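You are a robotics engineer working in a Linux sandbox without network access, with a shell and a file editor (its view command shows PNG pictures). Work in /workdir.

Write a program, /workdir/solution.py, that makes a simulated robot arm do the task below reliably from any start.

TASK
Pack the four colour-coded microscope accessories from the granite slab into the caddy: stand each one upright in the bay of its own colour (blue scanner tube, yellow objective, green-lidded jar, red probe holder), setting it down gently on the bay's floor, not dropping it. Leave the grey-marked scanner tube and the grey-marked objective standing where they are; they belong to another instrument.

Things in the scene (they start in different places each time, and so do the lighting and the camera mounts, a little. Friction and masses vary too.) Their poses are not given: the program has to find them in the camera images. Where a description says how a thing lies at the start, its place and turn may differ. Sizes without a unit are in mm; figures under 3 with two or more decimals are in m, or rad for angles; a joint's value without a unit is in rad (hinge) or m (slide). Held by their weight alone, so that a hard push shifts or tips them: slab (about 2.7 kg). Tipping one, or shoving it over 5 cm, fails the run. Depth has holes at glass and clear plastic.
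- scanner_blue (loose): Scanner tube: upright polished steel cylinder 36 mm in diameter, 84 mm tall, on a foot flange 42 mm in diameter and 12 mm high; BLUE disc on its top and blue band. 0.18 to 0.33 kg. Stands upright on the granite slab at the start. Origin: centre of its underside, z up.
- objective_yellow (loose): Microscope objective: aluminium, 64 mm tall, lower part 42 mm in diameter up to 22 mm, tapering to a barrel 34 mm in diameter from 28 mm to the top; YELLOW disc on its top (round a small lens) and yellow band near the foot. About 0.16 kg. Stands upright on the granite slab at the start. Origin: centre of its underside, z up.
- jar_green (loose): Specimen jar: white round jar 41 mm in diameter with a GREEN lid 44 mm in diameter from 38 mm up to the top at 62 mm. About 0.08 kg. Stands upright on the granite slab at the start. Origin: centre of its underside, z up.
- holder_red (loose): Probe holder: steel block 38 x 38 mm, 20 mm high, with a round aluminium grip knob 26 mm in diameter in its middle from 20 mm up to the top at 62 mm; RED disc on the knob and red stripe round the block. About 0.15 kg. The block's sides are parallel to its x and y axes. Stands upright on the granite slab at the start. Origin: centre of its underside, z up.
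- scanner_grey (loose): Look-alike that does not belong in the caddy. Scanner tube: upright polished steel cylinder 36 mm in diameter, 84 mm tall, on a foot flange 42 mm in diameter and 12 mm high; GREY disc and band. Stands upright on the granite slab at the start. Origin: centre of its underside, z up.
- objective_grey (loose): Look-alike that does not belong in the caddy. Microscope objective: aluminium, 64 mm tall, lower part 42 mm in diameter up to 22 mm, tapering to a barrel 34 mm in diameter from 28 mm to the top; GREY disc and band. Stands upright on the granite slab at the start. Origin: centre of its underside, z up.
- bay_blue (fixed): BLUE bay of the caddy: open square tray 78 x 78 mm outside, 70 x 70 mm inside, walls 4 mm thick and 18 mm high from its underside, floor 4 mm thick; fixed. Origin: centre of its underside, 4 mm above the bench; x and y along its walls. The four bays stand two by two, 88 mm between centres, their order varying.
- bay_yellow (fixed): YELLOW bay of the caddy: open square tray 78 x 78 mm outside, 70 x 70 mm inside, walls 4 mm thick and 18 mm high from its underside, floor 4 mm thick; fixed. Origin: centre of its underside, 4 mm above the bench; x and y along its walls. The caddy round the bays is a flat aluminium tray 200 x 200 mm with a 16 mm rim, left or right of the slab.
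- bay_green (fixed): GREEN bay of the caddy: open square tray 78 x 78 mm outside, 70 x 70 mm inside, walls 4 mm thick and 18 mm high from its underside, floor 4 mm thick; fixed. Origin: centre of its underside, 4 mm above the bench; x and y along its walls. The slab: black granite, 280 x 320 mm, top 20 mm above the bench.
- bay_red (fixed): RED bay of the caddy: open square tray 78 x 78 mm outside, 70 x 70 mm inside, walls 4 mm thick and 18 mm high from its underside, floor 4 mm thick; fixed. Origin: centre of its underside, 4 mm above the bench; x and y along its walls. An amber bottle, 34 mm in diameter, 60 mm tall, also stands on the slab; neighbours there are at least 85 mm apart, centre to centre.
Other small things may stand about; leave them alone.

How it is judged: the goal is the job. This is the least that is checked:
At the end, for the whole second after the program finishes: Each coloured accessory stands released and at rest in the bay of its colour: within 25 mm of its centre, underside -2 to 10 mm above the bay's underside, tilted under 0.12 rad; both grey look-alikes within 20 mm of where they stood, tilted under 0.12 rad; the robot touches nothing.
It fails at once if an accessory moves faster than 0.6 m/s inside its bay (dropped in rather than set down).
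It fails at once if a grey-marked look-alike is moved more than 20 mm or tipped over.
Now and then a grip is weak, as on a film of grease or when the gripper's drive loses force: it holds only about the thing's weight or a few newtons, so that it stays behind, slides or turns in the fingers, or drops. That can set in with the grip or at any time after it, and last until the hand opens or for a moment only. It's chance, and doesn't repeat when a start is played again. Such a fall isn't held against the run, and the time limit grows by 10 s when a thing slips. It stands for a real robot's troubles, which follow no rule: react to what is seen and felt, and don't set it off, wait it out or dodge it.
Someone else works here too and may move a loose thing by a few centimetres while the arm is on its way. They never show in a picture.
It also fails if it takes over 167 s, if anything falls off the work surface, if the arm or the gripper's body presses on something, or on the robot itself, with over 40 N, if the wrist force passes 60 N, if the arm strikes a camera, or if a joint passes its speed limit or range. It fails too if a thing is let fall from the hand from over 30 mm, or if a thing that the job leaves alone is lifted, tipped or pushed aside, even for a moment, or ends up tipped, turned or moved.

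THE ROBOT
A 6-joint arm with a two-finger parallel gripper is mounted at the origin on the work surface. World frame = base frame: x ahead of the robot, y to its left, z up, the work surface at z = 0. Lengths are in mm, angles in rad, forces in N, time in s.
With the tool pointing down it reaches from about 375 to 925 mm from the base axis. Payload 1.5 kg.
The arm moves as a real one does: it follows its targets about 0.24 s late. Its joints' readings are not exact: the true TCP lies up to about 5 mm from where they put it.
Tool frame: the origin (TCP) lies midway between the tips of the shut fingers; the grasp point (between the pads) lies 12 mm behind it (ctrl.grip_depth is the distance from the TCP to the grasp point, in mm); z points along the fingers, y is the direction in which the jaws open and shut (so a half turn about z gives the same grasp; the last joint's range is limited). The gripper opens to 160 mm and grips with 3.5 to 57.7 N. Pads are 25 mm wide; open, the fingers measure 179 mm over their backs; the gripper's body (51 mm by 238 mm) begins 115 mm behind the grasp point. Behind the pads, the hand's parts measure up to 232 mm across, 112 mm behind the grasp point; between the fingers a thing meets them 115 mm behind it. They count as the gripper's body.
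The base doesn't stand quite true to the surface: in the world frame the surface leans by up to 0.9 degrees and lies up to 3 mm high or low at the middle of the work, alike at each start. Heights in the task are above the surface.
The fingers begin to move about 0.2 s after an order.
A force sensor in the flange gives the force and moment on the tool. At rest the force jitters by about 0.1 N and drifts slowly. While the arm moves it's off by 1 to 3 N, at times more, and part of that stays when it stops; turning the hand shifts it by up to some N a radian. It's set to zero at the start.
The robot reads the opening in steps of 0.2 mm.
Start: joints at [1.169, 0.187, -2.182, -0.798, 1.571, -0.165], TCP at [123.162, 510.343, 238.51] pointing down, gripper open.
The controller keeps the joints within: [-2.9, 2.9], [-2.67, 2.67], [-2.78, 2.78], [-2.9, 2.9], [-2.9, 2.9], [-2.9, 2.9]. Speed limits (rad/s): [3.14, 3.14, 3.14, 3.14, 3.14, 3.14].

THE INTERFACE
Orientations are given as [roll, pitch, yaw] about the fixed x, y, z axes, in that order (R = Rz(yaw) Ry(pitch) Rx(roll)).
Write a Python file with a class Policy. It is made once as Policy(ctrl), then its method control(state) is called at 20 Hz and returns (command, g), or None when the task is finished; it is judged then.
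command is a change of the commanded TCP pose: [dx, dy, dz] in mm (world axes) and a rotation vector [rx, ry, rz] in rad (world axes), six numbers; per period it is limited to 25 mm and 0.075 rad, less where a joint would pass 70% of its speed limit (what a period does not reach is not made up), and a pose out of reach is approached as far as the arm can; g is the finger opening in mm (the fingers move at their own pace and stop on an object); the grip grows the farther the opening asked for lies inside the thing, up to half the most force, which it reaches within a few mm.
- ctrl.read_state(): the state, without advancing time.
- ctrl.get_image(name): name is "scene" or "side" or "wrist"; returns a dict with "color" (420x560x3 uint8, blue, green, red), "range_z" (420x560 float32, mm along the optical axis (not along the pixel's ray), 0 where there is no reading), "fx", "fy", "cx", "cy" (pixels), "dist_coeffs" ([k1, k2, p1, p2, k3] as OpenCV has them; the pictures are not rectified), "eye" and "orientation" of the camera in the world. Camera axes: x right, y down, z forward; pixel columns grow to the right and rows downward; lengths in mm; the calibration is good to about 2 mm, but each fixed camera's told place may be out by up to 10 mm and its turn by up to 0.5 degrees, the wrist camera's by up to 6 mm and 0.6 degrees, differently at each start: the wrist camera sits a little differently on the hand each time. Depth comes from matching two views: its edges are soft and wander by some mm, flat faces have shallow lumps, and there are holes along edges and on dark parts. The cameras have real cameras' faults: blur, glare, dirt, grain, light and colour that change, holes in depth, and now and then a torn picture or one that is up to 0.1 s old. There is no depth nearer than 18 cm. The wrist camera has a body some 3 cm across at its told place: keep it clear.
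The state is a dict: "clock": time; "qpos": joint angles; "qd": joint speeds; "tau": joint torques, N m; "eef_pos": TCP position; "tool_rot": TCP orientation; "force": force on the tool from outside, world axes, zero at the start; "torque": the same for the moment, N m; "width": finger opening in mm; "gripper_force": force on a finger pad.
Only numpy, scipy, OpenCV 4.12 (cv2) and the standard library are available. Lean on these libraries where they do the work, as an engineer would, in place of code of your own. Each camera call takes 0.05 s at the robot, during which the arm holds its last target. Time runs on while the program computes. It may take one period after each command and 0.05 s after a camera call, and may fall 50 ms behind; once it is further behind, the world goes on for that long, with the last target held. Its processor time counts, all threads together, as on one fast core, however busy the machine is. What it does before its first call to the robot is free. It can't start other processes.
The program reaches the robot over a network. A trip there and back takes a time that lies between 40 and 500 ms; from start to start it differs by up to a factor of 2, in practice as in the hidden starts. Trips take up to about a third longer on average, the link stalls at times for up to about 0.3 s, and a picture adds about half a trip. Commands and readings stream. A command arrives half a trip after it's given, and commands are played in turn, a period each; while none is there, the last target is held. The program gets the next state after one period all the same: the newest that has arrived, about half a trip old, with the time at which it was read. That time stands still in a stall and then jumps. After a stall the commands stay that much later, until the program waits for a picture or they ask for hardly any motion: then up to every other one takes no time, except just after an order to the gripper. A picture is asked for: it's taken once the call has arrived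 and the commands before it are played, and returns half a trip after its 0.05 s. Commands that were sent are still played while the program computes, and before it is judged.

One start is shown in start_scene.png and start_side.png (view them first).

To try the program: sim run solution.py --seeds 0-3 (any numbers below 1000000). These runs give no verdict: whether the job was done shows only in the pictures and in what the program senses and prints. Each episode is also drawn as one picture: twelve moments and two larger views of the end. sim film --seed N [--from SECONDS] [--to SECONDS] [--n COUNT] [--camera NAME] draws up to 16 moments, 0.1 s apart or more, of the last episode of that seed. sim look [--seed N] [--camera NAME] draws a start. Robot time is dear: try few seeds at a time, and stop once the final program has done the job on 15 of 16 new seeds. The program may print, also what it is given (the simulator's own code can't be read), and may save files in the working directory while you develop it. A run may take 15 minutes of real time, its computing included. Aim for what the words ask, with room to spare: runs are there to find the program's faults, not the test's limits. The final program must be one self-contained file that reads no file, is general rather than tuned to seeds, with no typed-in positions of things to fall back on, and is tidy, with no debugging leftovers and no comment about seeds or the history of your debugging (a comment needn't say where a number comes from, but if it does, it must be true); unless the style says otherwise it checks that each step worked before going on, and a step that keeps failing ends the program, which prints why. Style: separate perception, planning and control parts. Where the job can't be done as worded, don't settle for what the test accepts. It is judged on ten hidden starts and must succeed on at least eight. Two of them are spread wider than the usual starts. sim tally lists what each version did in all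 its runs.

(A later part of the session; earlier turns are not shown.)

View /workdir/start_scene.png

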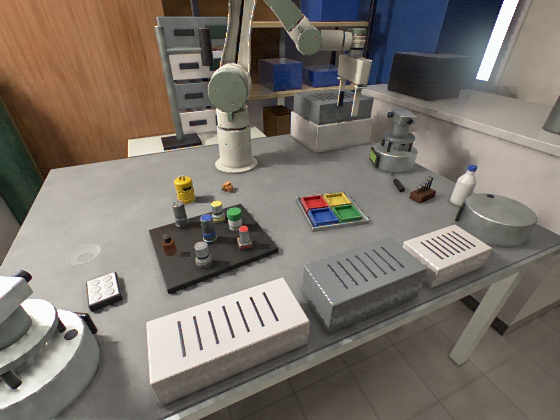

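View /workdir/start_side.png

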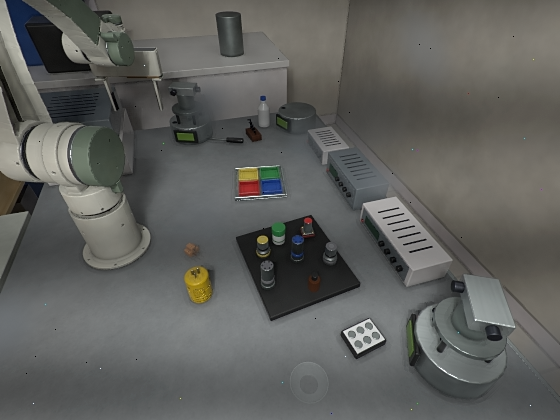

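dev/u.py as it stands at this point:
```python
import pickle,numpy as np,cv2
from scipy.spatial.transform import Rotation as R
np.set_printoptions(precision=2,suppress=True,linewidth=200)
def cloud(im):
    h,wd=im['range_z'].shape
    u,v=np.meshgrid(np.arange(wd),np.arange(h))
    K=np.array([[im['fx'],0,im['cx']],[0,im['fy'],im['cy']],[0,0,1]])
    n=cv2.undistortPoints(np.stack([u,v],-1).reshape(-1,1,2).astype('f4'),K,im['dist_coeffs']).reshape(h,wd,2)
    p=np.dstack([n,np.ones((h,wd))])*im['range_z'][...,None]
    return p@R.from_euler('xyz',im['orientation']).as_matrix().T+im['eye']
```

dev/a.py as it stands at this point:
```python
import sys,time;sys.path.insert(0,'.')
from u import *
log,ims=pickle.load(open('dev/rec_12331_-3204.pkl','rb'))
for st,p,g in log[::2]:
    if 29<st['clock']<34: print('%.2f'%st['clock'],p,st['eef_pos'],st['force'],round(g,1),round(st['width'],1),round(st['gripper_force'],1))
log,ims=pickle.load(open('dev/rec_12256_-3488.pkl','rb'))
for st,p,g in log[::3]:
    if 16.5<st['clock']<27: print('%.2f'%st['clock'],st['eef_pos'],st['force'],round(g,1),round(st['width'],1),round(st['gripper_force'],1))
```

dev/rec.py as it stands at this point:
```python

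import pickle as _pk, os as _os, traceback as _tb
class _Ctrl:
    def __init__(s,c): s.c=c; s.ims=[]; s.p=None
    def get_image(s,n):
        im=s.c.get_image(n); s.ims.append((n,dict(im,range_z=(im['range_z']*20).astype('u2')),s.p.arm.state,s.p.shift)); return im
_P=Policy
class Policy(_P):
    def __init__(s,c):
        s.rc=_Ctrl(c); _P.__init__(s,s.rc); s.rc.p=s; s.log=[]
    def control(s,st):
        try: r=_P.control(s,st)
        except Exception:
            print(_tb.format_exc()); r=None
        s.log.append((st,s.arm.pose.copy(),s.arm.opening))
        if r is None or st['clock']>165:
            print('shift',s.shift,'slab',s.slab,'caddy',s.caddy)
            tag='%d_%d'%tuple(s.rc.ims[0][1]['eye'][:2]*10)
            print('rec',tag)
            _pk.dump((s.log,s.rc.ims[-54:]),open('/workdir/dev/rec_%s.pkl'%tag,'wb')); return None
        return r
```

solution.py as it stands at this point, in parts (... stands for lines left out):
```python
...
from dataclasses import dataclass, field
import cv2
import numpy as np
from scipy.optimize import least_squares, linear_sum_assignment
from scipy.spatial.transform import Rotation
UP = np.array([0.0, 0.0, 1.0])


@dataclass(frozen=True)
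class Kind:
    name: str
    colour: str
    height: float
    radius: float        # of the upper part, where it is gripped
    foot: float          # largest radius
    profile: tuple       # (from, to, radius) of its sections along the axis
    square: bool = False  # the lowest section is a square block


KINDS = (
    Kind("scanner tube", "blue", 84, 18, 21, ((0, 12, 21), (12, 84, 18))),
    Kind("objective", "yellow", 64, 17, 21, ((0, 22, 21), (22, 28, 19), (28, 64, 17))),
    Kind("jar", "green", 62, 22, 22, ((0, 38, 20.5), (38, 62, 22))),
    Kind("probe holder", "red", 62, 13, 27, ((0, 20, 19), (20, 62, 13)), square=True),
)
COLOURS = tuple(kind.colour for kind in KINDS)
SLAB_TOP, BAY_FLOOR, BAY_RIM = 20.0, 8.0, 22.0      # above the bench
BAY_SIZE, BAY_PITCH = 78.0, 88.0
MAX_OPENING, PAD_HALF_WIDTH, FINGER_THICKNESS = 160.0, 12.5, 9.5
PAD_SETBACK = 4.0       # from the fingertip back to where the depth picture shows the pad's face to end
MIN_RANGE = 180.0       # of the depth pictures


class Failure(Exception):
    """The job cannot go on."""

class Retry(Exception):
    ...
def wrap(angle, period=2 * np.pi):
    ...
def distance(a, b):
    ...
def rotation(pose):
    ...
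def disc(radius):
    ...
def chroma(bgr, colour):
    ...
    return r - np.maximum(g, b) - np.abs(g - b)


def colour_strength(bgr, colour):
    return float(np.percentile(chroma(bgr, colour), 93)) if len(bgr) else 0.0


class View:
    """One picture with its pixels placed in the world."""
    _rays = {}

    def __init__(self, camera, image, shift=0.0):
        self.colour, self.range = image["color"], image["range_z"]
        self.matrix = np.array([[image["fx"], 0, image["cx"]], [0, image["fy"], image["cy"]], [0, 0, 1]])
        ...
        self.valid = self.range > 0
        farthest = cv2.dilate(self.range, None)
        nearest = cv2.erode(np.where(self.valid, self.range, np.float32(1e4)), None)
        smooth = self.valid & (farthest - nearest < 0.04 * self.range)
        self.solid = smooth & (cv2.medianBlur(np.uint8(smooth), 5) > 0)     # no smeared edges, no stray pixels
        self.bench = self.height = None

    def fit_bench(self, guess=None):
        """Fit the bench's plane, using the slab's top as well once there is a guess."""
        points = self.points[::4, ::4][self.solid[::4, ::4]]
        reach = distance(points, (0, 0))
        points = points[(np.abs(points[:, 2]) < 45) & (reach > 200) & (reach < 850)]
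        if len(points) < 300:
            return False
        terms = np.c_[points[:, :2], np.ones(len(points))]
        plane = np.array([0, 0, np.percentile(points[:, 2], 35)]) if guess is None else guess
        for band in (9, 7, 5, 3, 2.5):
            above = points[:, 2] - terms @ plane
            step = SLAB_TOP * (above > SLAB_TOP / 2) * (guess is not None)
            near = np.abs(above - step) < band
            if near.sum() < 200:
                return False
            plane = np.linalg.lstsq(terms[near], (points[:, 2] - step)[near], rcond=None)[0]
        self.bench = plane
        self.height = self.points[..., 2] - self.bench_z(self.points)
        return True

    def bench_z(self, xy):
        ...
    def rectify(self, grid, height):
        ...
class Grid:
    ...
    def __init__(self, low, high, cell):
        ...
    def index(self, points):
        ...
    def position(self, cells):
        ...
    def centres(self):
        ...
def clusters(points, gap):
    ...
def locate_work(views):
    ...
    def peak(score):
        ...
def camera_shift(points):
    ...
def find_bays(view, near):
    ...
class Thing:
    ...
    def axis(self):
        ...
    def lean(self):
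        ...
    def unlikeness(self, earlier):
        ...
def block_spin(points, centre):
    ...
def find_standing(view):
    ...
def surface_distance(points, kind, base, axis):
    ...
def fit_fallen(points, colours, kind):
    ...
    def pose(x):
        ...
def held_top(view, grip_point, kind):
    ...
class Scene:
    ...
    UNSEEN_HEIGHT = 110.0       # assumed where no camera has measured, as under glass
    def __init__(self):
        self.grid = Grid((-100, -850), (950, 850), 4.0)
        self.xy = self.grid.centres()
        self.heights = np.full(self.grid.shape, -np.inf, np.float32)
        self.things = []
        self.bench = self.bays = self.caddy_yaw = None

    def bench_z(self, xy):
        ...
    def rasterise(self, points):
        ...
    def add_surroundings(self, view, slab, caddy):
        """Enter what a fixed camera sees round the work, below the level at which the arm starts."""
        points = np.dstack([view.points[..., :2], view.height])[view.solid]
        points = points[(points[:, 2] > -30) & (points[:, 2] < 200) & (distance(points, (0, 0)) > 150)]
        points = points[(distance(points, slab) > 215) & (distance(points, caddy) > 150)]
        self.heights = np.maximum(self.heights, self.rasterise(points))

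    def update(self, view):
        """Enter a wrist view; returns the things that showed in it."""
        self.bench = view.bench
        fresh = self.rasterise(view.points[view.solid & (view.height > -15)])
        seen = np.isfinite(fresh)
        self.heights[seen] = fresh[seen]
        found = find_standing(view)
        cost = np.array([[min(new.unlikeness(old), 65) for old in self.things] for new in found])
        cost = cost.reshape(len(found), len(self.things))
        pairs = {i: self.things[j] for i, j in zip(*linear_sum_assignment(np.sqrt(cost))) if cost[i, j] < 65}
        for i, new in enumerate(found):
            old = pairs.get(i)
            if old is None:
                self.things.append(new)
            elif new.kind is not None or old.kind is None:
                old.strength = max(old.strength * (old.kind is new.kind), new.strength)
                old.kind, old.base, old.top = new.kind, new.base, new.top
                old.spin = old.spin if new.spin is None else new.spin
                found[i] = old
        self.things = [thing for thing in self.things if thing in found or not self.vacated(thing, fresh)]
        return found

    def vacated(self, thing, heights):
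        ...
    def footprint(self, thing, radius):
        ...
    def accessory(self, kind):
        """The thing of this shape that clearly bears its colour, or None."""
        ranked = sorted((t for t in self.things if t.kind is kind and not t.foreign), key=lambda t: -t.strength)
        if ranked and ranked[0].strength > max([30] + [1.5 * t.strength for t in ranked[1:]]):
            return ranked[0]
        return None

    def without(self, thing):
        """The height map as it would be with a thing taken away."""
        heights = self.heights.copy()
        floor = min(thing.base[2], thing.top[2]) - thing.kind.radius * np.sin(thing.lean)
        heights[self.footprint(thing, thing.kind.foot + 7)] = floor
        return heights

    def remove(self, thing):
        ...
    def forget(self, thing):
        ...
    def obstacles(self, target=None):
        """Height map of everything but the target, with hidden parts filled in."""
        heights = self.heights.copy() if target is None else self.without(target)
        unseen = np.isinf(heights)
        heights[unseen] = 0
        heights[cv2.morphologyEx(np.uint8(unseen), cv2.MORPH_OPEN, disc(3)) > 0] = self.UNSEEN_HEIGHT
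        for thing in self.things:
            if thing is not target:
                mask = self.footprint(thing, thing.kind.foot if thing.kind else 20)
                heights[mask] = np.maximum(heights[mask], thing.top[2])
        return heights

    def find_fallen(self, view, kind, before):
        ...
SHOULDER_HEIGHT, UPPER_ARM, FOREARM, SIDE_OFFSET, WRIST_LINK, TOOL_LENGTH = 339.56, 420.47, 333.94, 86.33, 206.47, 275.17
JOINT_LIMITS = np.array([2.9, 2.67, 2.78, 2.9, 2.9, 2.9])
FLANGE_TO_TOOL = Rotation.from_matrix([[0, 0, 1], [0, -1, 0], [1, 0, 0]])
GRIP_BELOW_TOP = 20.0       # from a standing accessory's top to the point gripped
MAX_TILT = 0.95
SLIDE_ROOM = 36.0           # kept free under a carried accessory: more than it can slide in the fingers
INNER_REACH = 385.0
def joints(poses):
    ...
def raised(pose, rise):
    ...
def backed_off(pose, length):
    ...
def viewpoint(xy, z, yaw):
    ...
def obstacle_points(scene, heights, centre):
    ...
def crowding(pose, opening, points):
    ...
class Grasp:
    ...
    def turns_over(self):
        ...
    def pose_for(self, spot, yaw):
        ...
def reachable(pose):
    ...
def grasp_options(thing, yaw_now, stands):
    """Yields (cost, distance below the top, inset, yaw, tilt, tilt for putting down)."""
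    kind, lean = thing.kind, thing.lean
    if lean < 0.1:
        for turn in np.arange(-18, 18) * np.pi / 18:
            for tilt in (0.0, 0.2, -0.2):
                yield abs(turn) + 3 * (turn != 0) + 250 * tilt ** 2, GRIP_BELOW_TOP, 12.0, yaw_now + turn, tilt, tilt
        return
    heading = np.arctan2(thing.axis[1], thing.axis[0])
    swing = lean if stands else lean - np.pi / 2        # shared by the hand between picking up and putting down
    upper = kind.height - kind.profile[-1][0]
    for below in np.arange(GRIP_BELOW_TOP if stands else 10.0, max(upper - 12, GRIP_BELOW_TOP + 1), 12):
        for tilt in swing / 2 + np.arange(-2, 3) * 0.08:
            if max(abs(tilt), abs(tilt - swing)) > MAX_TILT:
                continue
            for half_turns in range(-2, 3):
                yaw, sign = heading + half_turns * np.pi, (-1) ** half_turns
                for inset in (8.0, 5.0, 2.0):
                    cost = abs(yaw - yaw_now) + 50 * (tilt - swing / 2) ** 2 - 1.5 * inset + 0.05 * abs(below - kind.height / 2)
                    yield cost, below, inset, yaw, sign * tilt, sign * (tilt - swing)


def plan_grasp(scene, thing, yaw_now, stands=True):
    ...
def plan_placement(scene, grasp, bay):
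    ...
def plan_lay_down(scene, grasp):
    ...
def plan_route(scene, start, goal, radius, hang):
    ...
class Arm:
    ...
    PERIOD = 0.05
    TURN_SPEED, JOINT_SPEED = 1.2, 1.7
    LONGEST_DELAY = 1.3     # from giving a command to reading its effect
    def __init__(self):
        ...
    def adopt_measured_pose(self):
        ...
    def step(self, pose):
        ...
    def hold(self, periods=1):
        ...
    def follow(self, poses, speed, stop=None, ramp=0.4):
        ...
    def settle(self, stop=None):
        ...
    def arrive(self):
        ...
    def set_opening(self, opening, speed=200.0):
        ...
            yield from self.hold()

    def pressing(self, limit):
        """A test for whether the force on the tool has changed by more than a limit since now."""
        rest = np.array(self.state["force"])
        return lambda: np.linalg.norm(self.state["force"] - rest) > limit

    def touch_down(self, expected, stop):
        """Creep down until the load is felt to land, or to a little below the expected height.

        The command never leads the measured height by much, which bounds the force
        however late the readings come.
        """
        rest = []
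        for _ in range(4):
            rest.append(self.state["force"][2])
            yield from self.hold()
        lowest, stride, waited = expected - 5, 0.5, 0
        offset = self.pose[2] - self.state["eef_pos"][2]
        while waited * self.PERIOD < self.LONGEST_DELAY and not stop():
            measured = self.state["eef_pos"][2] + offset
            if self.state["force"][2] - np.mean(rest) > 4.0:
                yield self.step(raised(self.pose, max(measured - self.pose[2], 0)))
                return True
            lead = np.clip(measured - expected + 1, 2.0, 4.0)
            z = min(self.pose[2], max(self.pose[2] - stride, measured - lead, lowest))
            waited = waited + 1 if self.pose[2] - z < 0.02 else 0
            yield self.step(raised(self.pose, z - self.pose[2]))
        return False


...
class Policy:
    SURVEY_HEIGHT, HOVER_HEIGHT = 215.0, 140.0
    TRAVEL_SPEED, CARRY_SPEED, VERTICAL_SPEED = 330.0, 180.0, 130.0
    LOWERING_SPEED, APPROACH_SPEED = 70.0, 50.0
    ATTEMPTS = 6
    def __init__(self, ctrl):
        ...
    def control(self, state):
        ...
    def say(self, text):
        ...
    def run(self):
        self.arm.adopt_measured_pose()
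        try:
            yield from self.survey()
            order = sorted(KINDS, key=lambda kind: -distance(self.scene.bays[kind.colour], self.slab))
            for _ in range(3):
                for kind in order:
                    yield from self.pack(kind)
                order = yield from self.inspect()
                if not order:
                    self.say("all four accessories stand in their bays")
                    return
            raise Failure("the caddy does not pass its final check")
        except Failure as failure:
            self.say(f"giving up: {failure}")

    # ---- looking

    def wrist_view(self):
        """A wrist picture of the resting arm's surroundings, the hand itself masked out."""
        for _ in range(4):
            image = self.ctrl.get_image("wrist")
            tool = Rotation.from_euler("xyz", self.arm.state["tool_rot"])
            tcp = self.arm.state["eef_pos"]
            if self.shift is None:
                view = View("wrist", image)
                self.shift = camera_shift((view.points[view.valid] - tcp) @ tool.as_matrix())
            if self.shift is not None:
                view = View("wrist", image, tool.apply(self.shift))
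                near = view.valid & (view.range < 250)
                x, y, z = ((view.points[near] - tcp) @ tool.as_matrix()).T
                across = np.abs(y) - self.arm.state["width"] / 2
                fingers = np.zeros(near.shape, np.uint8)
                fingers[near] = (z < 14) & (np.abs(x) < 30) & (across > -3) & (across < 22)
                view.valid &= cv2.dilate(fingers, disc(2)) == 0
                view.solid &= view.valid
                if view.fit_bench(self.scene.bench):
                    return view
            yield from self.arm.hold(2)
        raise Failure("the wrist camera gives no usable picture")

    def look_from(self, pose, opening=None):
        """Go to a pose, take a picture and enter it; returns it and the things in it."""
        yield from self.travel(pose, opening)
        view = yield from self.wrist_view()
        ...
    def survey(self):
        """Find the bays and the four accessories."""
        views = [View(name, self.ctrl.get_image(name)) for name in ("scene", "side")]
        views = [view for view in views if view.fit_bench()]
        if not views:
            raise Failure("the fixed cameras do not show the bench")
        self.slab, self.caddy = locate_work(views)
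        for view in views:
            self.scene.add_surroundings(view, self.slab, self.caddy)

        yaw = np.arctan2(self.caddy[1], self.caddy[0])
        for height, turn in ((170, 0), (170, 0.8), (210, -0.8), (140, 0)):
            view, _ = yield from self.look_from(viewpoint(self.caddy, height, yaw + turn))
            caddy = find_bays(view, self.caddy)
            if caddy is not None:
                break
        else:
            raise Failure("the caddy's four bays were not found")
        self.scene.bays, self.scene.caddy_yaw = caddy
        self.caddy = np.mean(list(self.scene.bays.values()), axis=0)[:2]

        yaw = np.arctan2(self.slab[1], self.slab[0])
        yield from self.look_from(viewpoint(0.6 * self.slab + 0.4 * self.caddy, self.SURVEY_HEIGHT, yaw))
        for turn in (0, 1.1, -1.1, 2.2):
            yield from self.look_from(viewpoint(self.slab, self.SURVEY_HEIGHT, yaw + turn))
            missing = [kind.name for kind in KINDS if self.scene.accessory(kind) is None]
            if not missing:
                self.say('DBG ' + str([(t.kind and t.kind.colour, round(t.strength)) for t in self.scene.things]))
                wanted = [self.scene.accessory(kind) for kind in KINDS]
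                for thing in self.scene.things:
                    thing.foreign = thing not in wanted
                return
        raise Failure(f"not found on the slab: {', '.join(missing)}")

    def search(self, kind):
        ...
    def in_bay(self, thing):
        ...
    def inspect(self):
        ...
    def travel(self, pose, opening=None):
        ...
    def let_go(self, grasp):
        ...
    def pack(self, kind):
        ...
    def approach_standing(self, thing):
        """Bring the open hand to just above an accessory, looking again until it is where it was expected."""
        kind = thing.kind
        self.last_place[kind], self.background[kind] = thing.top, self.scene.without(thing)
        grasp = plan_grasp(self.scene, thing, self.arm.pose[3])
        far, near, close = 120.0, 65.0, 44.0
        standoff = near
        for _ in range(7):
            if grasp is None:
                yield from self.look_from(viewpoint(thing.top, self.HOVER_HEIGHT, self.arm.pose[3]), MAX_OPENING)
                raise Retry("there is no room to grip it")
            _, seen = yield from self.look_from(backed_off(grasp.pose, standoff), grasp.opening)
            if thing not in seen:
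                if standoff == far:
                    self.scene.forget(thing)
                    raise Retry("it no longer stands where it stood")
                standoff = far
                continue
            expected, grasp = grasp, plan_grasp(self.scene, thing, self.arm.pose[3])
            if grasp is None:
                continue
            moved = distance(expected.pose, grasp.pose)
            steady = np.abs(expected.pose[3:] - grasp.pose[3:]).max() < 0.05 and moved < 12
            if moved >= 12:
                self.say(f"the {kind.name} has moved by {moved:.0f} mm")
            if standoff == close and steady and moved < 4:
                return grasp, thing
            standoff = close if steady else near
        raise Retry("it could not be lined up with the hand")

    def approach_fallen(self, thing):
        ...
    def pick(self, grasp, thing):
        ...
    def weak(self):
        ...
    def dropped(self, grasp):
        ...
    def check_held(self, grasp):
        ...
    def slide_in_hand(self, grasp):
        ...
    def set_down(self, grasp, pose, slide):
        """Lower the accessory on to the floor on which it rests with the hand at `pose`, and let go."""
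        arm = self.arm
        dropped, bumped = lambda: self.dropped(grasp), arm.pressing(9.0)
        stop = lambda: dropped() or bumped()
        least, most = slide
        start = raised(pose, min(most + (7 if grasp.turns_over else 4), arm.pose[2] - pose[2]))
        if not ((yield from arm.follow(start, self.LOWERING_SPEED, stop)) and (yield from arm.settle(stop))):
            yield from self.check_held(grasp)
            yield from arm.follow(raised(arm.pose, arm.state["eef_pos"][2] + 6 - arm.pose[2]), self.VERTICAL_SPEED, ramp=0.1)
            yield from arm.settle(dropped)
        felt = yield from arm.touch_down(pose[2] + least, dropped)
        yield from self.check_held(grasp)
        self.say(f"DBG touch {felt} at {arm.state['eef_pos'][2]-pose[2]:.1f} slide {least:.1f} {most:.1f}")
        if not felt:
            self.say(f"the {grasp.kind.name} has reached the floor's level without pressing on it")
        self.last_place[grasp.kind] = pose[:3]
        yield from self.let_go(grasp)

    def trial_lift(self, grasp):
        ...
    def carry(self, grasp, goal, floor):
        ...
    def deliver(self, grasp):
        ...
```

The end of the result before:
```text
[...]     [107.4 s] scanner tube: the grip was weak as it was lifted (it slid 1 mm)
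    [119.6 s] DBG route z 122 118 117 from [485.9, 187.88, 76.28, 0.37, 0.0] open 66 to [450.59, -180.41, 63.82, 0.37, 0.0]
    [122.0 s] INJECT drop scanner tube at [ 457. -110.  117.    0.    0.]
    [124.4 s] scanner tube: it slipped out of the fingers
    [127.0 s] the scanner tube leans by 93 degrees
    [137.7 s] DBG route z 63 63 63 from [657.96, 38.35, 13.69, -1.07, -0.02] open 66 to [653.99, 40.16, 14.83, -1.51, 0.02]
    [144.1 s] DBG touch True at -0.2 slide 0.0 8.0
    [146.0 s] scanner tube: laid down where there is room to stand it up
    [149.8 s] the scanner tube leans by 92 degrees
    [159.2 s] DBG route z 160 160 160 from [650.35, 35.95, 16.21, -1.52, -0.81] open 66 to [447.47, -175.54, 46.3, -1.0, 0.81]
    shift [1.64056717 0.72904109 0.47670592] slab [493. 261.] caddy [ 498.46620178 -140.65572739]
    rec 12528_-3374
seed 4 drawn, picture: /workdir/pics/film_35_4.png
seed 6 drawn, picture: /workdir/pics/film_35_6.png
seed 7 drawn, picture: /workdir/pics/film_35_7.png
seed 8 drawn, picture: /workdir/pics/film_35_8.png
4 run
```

```bash
cd /workdir; cat > dev/a.py <<'E'
import sys,time;sys.path.insert(0,'.')
from u import *
T=[]
for f,a,b in(('12104_-3529',64,94),('12528_-3374',27,53)):
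  log,ims=pickle.load(open('dev/rec_%s.pkl'%f,'rb'))
  U=[]
  for n,im,st,sh in ims:
    if a<st['clock']<b:
      c=im['color'].copy();cv2.putText(c,'%.1f'%st['clock'],(5,30),0,1,(255,0,255),2);U.append(c)
  T+=(U+[c*0]*6)[:6] if a>50 else (U[1::2]+[c*0]*3)[:3]
  if a>50:
    for st,p,g in log[::2]:
      if 71.8<st['clock']<73.2 or 84<st['clock']<87: print('%.2f'%st['clock'],p,st['eef_pos'],st['force'],round(g,1),round(st['width'],1),round(st['gripper_force'],1))
cv2.imwrite('dev/o.png',np.vstack([np.hstack(T[i:i+3]) for i in range(0,9,3)]))
E
python3 dev/a.py
```

View /workdir/dev/o.png

```text
71.83 [534.52  52.42  31.17   1.76  -0.7 ] [536.82  41.24  44.63] [-0.13 -1.15  0.33] 38 38.1 0.0
71.92 [534.49  52.58  30.98   1.76  -0.7 ] [536.25  44.23  41.01] [-0.36 -0.96  0.56] 38 38.1 0.0
72.03 [534.49  52.58  30.98   1.76  -0.7 ] [535.55  47.37  37.2 ] [-0.64 -0.75  0.49] 38 38.1 0.0
72.13 [534.49  52.58  30.98   1.76  -0.7 ] [534.92  49.78  34.27] [-0.06 -0.83 -0.02] 38 38.1 0.0
72.23 [534.49  52.58  30.98   1.76  -0.7 ] [534.6   51.3   32.45] [-0.09 -1.34  0.21] 38 38.1 0.0
72.34 [534.49  52.58  30.98   1.76  -0.7 ] [534.74  51.74  31.76] [-2.12 -2.62  3.82] 38 38.1 1.6
72.43 [534.49  52.58  30.98   1.76  -0.7 ] [534.8   51.8   31.62] [-2.99 -3.36  5.75] 38 38.1 2.7
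72.53 [534.49  52.58  30.98   1.76  -0.7 ] [534.84  51.83  31.55] [-4.27 -3.9   7.32] 38 38.1 3.4
72.64 [535.25  48.63  35.76   1.76  -0.7 ] [534.86  51.84  31.52] [-4.23 -3.83  7.55] 38 38.1 3.7
72.73 [536.78  40.74  45.33   1.76  -0.7 ] [534.87  51.84  31.51] [-4.48 -3.88  7.61] 38 38.1 3.7
72.84 [538.31  32.84  54.9    1.76  -0.7 ] [534.87  51.84  31.51] [-3.91 -3.69  7.99] 38 38.1 3.8
72.93 [539.84  24.94  64.46   1.76  -0.7 ] [534.83  51.85  31.53] [-3.23 -3.84  7.06] 38 38.1 3.5
72.99 [540.6   21.    69.25   1.76  -0.7 ] [534.41  51.99  32.21] [ 0.48 -0.79  0.59] 38 38.1 0.0
73.12 [540.6   21.    71.04   1.76  -0.7 ] [534.1   46.66  38.89] [-1.04 -0.09 -0.79] 38 38.1 0.0
84.08 [534.72  52.37  30.77   1.74  -0.62] [536.25  44.45  41.98] [-0.55 -1.14  1.01] 38 38.1 0.0
84.19 [534.72  52.37  30.77   1.74  -0.62] [535.64  47.42  37.72] [-0.67 -0.53  0.14] 38 38.1 0.0
84.29 [534.72  52.37  30.77   1.74  -0.62] [535.07  49.71  34.44] [-0.37 -0.09  0.3 ] 38 38.1 0.0
84.39 [534.72  52.37  30.77   1.74  -0.62] [534.79  51.15  32.4 ] [-0.73 -1.06 -0.02] 38 38.1 0.0
84.49 [534.72  52.37  30.77   1.74  -0.62] [534.87  51.78  31.56] [-0.02 -0.59  0.39] 38 38.1 0.0
84.60 [534.72  52.37  30.77   1.74  -0.62] [535.    52.    31.28] [-1.03 -0.47  0.59] 31.0 38.1 0.0
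84.70 [534.72  52.37  30.77   1.74  -0.62] [535.03  52.06  31.15] [-0.74 -0.66  0.88] 24.0 38.1 0.2
84.80 [534.72  52.37  30.77   1.74  -0.62] [535.04  52.08  31.1 ] [-1.15 -0.93  1.5 ] 17.0 38.1 0.4
84.90 [534.72  52.37  30.77   1.74  -0.62] [535.05  52.11  31.06] [-0.88 -1.36  1.89] 14.0 38.1 0.7
85.00 [534.72  52.37  30.77   1.74  -0.62] [533.96  52.    30.54] [-6.78 -3.93  7.47] 14.0 34.2 4.3
85.09 [534.72  52.37  30.77   1.74  -0.62] [534.15  52.62  30.68] [-2.12 -1.36  2.35] 14.0 28.2 1.2
85.17 [534.72  52.37  30.77   1.74  -0.62] [534.31  52.85  30.72] [-1.3  -0.84  1.8 ] 14.0 25.5 28.9
85.29 [534.72  52.37  31.17   1.74  -0.62] [534.31  52.84  30.72] [-1.27 -0.44  1.79] 14.0 25.5 28.9
85.40 [534.72  52.37  33.68   1.74  -0.62] [534.31  52.85  30.71] [-1.17 -0.72  2.4 ] 14.0 25.5 28.9
85.49 [534.72  52.37  39.98   1.74  -0.62] [534.31  52.84  30.71] [-0.94 -0.73  2.2 ] 14.0 25.5 28.9
85.60 [534.72  52.37  50.09   1.74  -0.62] [534.33  52.83  30.7 ] [-1.42 -0.06  2.65] 14.0 25.5 28.9
85.70 [534.72  52.37  62.3    1.74  -0.62] [534.32  52.82  30.73] [-1.    0.07  1.32] 14.0 25.5 28.9
85.79 [534.72  52.37  74.91   1.74  -0.62] [533.73  51.98  31.6 ] [-0.8  -1.15 -2.28] 14.0 25.5 28.8
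85.89 [534.72  52.37  87.52   1.74  -0.62] [533.81  52.25  36.34] [ 0.13 -0.18 -2.28] 14.0 25.5 28.8
86.00 [534.72  52.37 100.13   1.74  -0.62] [534.43  52.11  45.56] [-0.7  -0.97 -1.84] 14.0 25.5 28.8
86.08 [534.72  52.37 112.74   1.74  -0.62] [534.7   52.45  54.7 ] [-0.38  0.13 -0.94] 14.0 25.3 28.8
86.19 [534.72  52.37 119.26   1.74  -0.62] [535.15  52.62  67.8 ] [-0.34 -0.03 -1.4 ] 14.0 17.1 0.0
86.29 [534.72  52.37 122.48   1.74  -0.62] [535.5   52.38  80.26] [-0.45 -0.95 -0.84] 14.0 14.5 0.0
86.39 [534.72  52.37 131.26   1.74  -0.62] [535.35  52.41  92.71] [-0.72 -0.86 -0.46] 14.0 14.0 0.0
86.49 [534.72  52.37 141.85   1.74  -0.62] [535.4   52.51 105.23] [-0.42 -0.21  0.25] 14.0 14.0 0.0
86.58 [534.72  52.37 147.85   1.74  -0.62] [536.35  52.25 114.35] [-0.23 -1.16  0.77] 14.0 14.0 0.0
86.69 [534.72  52.37 149.04   1.74  -0.62] [534.64  52.56 119.45] [-0.42 -0.62 -0.83] 14.0 14.0 0.0
86.80 [534.72  52.37 150.74   1.74  -0.62] [533.64  52.84 126.42] [-0.9  -1.51 -0.29] 14.0 14.0 0.0
86.90 [534.72  52.37 158.36   1.74  -0.62] [534.79  52.53 135.92] [-1.3  -0.74  1.14] 14.0 14.0 0.0
```

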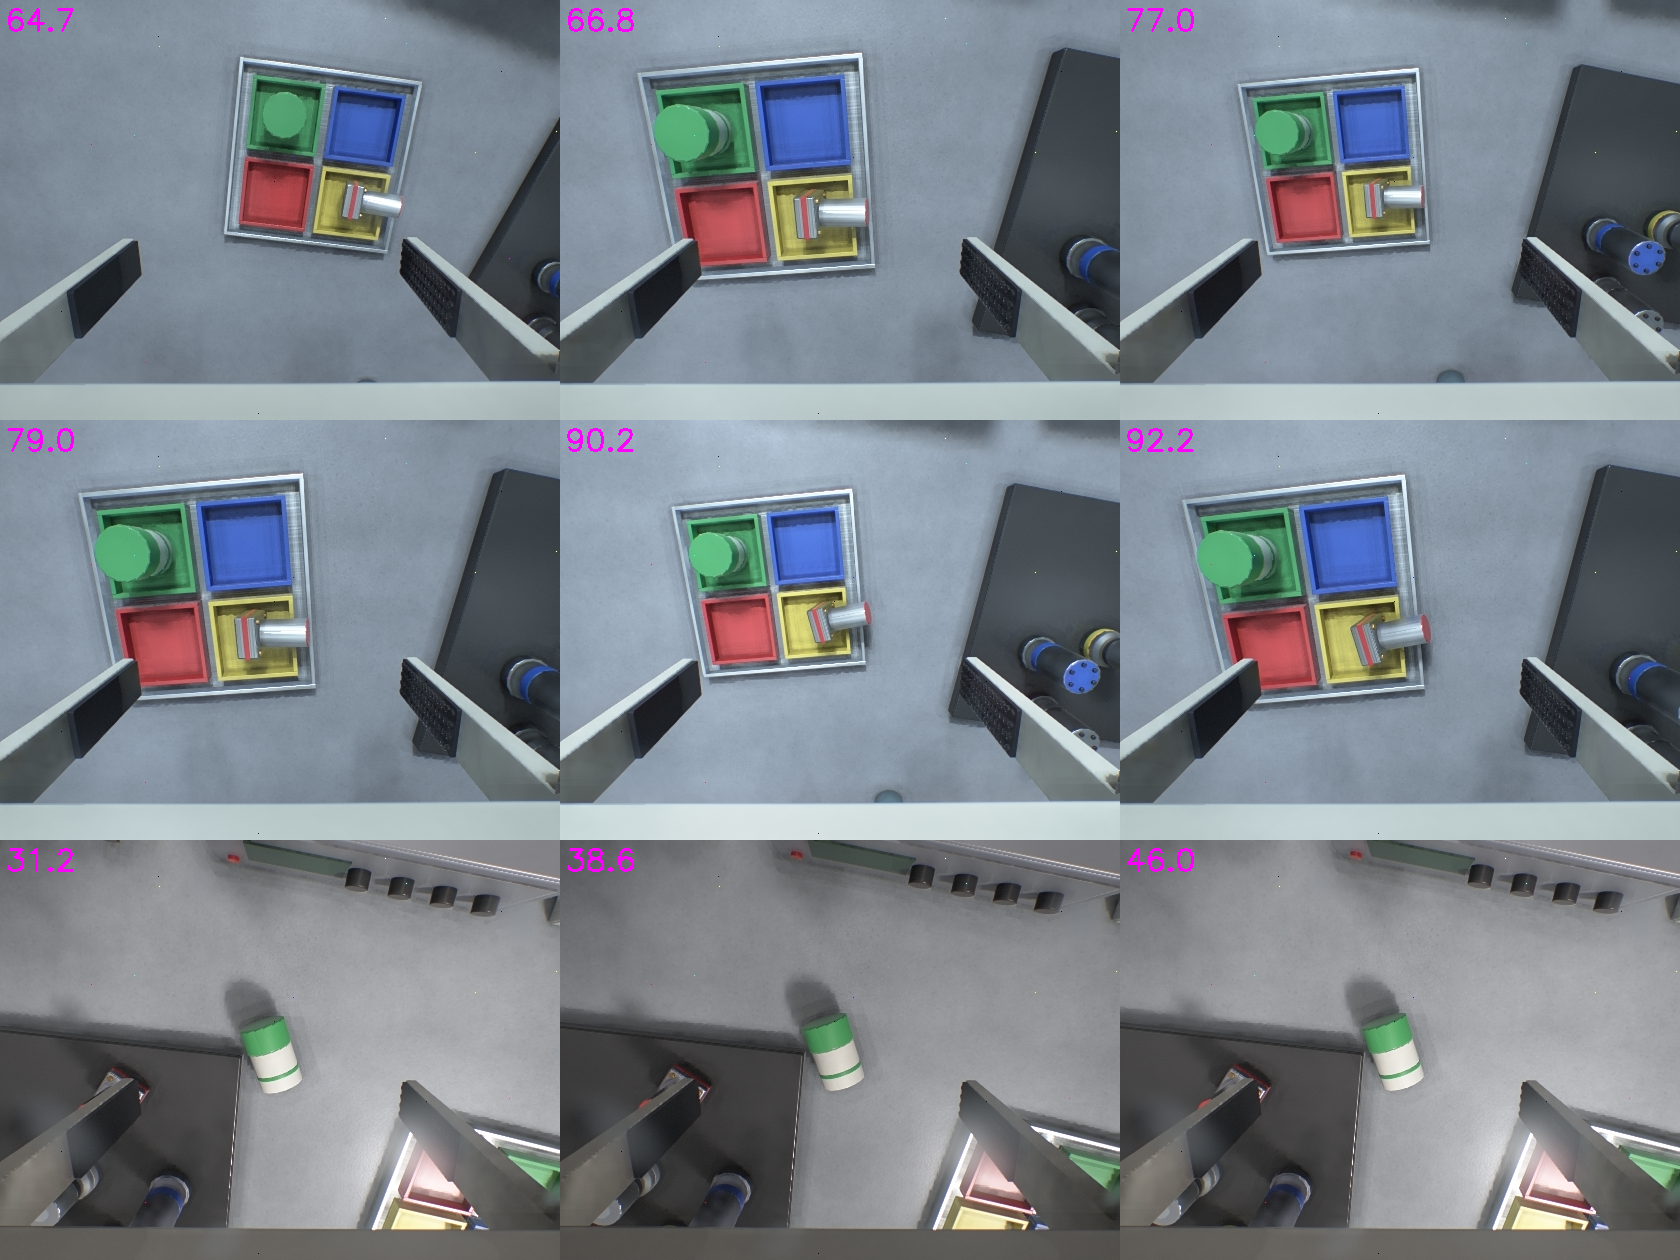

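```bash
cd /workdir; python3 - <<'E'
import re
s=open('solution.py').read()
def rep(a,b):
    global s
    assert s.count(a)==1,a
    s=s.replace(a,b)
s=re.sub(r".*DBG.*\n","",s)
rep('''    radius: float        # of the upper part, where it is gripped
    foot: float          # largest radius
    profile: tuple       # (from, to, radius) of its sections along the axis
    square: bool = False  # the lowest section is a square block
''','''    radius: float           # of the upper part, where it is gripped
    shaft: float            # length, from the top, that has about this radius
    foot: float             # largest radius
    profile: tuple          # (from, to, radius) of its sections along the axis
    square: bool = False    # the lowest section is a square block
    has_twin: bool = False  # a grey-marked look-alike stands about
''')
rep('84, 18, 21, ((0, 12, 21), (12, 84, 18)))','84, 18, 72, 21, ((0, 12, 21), (12, 84, 18)), has_twin=True)')
rep('64, 17, 21, ((0, 22, 21), (22, 28, 19), (28, 64, 17)))','64, 17, 36, 21, ((0, 22, 21), (22, 28, 19), (28, 64, 17)), has_twin=True)')
rep('62, 22, 22, (','62, 22, 62, 22, (')
rep('62, 13, 27, (','62, 13, 42, 27, (')
rep('''    upper = kind.height - kind.profile[-1][0]
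    for below in np.arange(GRIP_BELOW_TOP if stands else 10.0, max(upper - 12, GRIP_BELOW_TOP + 1), 12):
''','''    first, last = (GRIP_BELOW_TOP, min(kind.shaft - 14, kind.height - 32)) if stands else (10.0, kind.shaft - 12)
    for below in np.arange(first, last + 1, 10):
''')
rep("BAY_SIZE, BAY_PITCH = 78.0, 88.0","BAY_SIZE, BAY_WALL, BAY_PITCH = 78.0, 4.0, 88.0")
rep('''        self.things = []
        self.bench = self.bays''','''        self.walls = self.heights.copy()
        self.things = []
        self.bench = self.bays''')
rep('''    def update(self, view):''','''    def add_caddy(self, bays, yaw):
        """Enter the bays with their walls, which are too thin to show their full height in a depth picture."""
        self.bays, self.caddy_yaw = bays, yaw
        axes = np.array([[np.cos(yaw), -np.sin(yaw)], [np.sin(yaw), np.cos(yaw)]])
        for bay in bays.values():
            out = np.abs((self.xy - bay[:2]) @ axes).max(-1)
            self.walls[np.abs(out - (BAY_SIZE - BAY_WALL) / 2) < BAY_WALL * 0.75] = bay[2] + BAY_RIM - BAY_FLOOR

    def update(self, view):''')
rep('''        heights = self.heights.copy() if target is None else self.without(target)
''','''        heights = np.maximum(self.heights if target is None else self.without(target), self.walls)
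''')
rep("self.scene.bays, self.scene.caddy_yaw = caddy","self.scene.add_caddy(*caddy)")
rep('''    def without(self, thing):''','''    def beyond_doubt(self, kind):
        """Whether the accessory is found and cannot be its look-alike."""
        thing = self.accessory(kind)
        if thing is None or not kind.has_twin:
            return thing is not None
        return thing.strength > 70 or sum(other.kind is kind for other in self.things) > 1

    def without(self, thing):''')
rep("for kind in KINDS if self.scene.accessory(kind) is None]","for kind in KINDS if not self.scene.beyond_doubt(kind)]")
rep('''    def wrist_view(self):
        """A wrist picture of the resting arm's surroundings, the hand itself masked out."""
        for _ in range(4):
            image = self.ctrl.get_image("wrist")
            tool = Rotation.from_euler("xyz", self.arm.state["tool_rot"])
            tcp = self.arm.state["eef_pos"]
            if self.shift is None:
                view = View("wrist", image)
                self.shift = camera_shift((view.points[view.valid] - tcp) @ tool.as_matrix())
            if self.shift is not None:
                view = View("wrist", image, tool.apply(self.shift))
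                near = view.valid & (view.range < 250)
                x, y, z = ((view.points[near] - tcp) @ tool.as_matrix()).T
                across = np.abs(y) - self.arm.state["width"] / 2
                fingers = np.zeros(near.shape, np.uint8)
                fingers[near] = (z < 14) & (np.abs(x) < 30) & (across > -3) & (across < 22)
                view.valid &= cv2.dilate(fingers, disc(2)) == 0
                view.solid &= view.valid
                if view.fit_bench(self.scene.bench):
                    return view
            yield from self.arm.hold(2)
''','''    def calibrate(self):
        """Find where the wrist camera sits from its view of the open fingers; two pictures must agree."""
        shifts = []
        for _ in range(8):
            view = View("wrist", self.ctrl.get_image("wrist"))
            shift = camera_shift(to_tool(view.points[view.valid], self.arm.state))
            if shift is not None:
                for earlier in shifts:
                    if np.abs(shift - earlier).max() < 1.2:
                        self.shift = (shift + earlier) / 2
                        return
                shifts.append(shift)
            yield from self.arm.hold()
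        raise Failure("the wrist camera does not show the fingers where they should be")

    def wrist_view(self):
        """A wrist picture of the resting arm's surroundings, the fingers masked out."""
        for _ in range(4):
            state = self.arm.state
            view = View("wrist", self.ctrl.get_image("wrist"), Rotation.from_euler("xyz", state["tool_rot"]).apply(self.shift))
            view.mask_fingers(state)
            if view.fit_bench(self.scene.bench):
                return view
            yield from self.arm.hold(2)
''')
rep('''    def fit_bench(self, guess=None):''','''    def mask_fingers(self, state):
        near = self.valid & (self.range < 250)
        x, y, z = to_tool(self.points[near], state).T
        across = np.abs(y) - state["width"] / 2
        fingers = np.zeros(near.shape, np.uint8)
        fingers[near] = (z < 14) & (np.abs(x) < 30) & (across > -3) & (across < 22)
        self.valid &= cv2.dilate(fingers, disc(2)) == 0
        self.solid &= self.valid

    def fit_bench(self, guess=None):''')
rep('''class View:''','''def to_tool(points, state):
    return (points - state["eef_pos"]) @ Rotation.from_euler("xyz", state["tool_rot"]).as_matrix()


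class View:''')
rep('''        self.arm.adopt_measured_pose()
        try:
''','''        self.arm.adopt_measured_pose()
        try:
''')
rep('''        for height, turn in ((170, 0)''','''        yield from self.travel(viewpoint(self.caddy, 170, yaw))
        yield from self.calibrate()
        for height, turn in ((170, 0)''')
rep('''    def touch_down(self, expected, stop):
        """Creep down until the load is felt to land, or to a little below the expected height.
''','''    def touch_down(self, expected, lowest, stop):
        """Creep down, to `lowest` at most, until the load is felt to land; returns whether it was.
''')
rep("lowest, stride, waited = expected - 5, 0.5, 0","stride, waited = 0.5, 0")
rep('''        felt = yield from arm.touch_down(pose[2] + least, dropped)
''','''        never_lifted = arm.pose[2] - pose[2] < least + 2
        felt = never_lifted or (yield from arm.touch_down(pose[2] + least, pose[2] - 5, dropped))
''')
rep('''            _, seen = yield from self.look_from(backed_off(grasp.pose, standoff), grasp.opening)
''','''            opening = MAX_OPENING if standoff == far else grasp.opening
            _, seen = yield from self.look_from(backed_off(grasp.pose, standoff), opening)
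''')
rep("# from the fingertip back to where the depth picture shows the pad's face to end","# from the fingertip back to the end of the pad's face in a depth picture")
open('solution.py','w').write(s)
E
grep -n "never_lifted" -B12 -A8 solution.py | head -50
```

```text
1117-
1118-    def set_down(self, grasp, pose, slide):
1119-        """Lower the accessory on to the floor on which it rests with the hand at `pose`, and let go."""
1120-        arm = self.arm
1121-        dropped, bumped = lambda: self.dropped(grasp), arm.pressing(9.0)
1122-        stop = lambda: dropped() or bumped()
1123-        least, most = slide
1124-        start = raised(pose, min(most + (7 if grasp.turns_over else 4), arm.pose[2] - pose[2]))
1125-        if not ((yield from arm.follow(start, self.LOWERING_SPEED, stop)) and (yield from arm.settle(stop))):
1126-            yield from self.check_held(grasp)
1127-            yield from arm.follow(raised(arm.pose, arm.state["eef_pos"][2] + 6 - arm.pose[2]), self.VERTICAL_SPEED, ramp=0.1)
1128-            yield from arm.settle(dropped)
1129:        never_lifted = arm.pose[2] - pose[2] < least + 2
1130:        felt = never_lifted or (yield from arm.touch_down(pose[2] + least, pose[2] - 5, dropped))
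1131-        yield from self.check_held(grasp)
1132-        if not felt:
1133-            self.say(f"the {grasp.kind.name} has reached the floor's level without pressing on it")
1134-        self.last_place[grasp.kind] = pose[:3]
1135-        yield from self.let_go(grasp)
1136-
1137-    def trial_lift(self, grasp):
1138-        """Lift a standing accessory a little; put it back if it does not come along firmly."""
```

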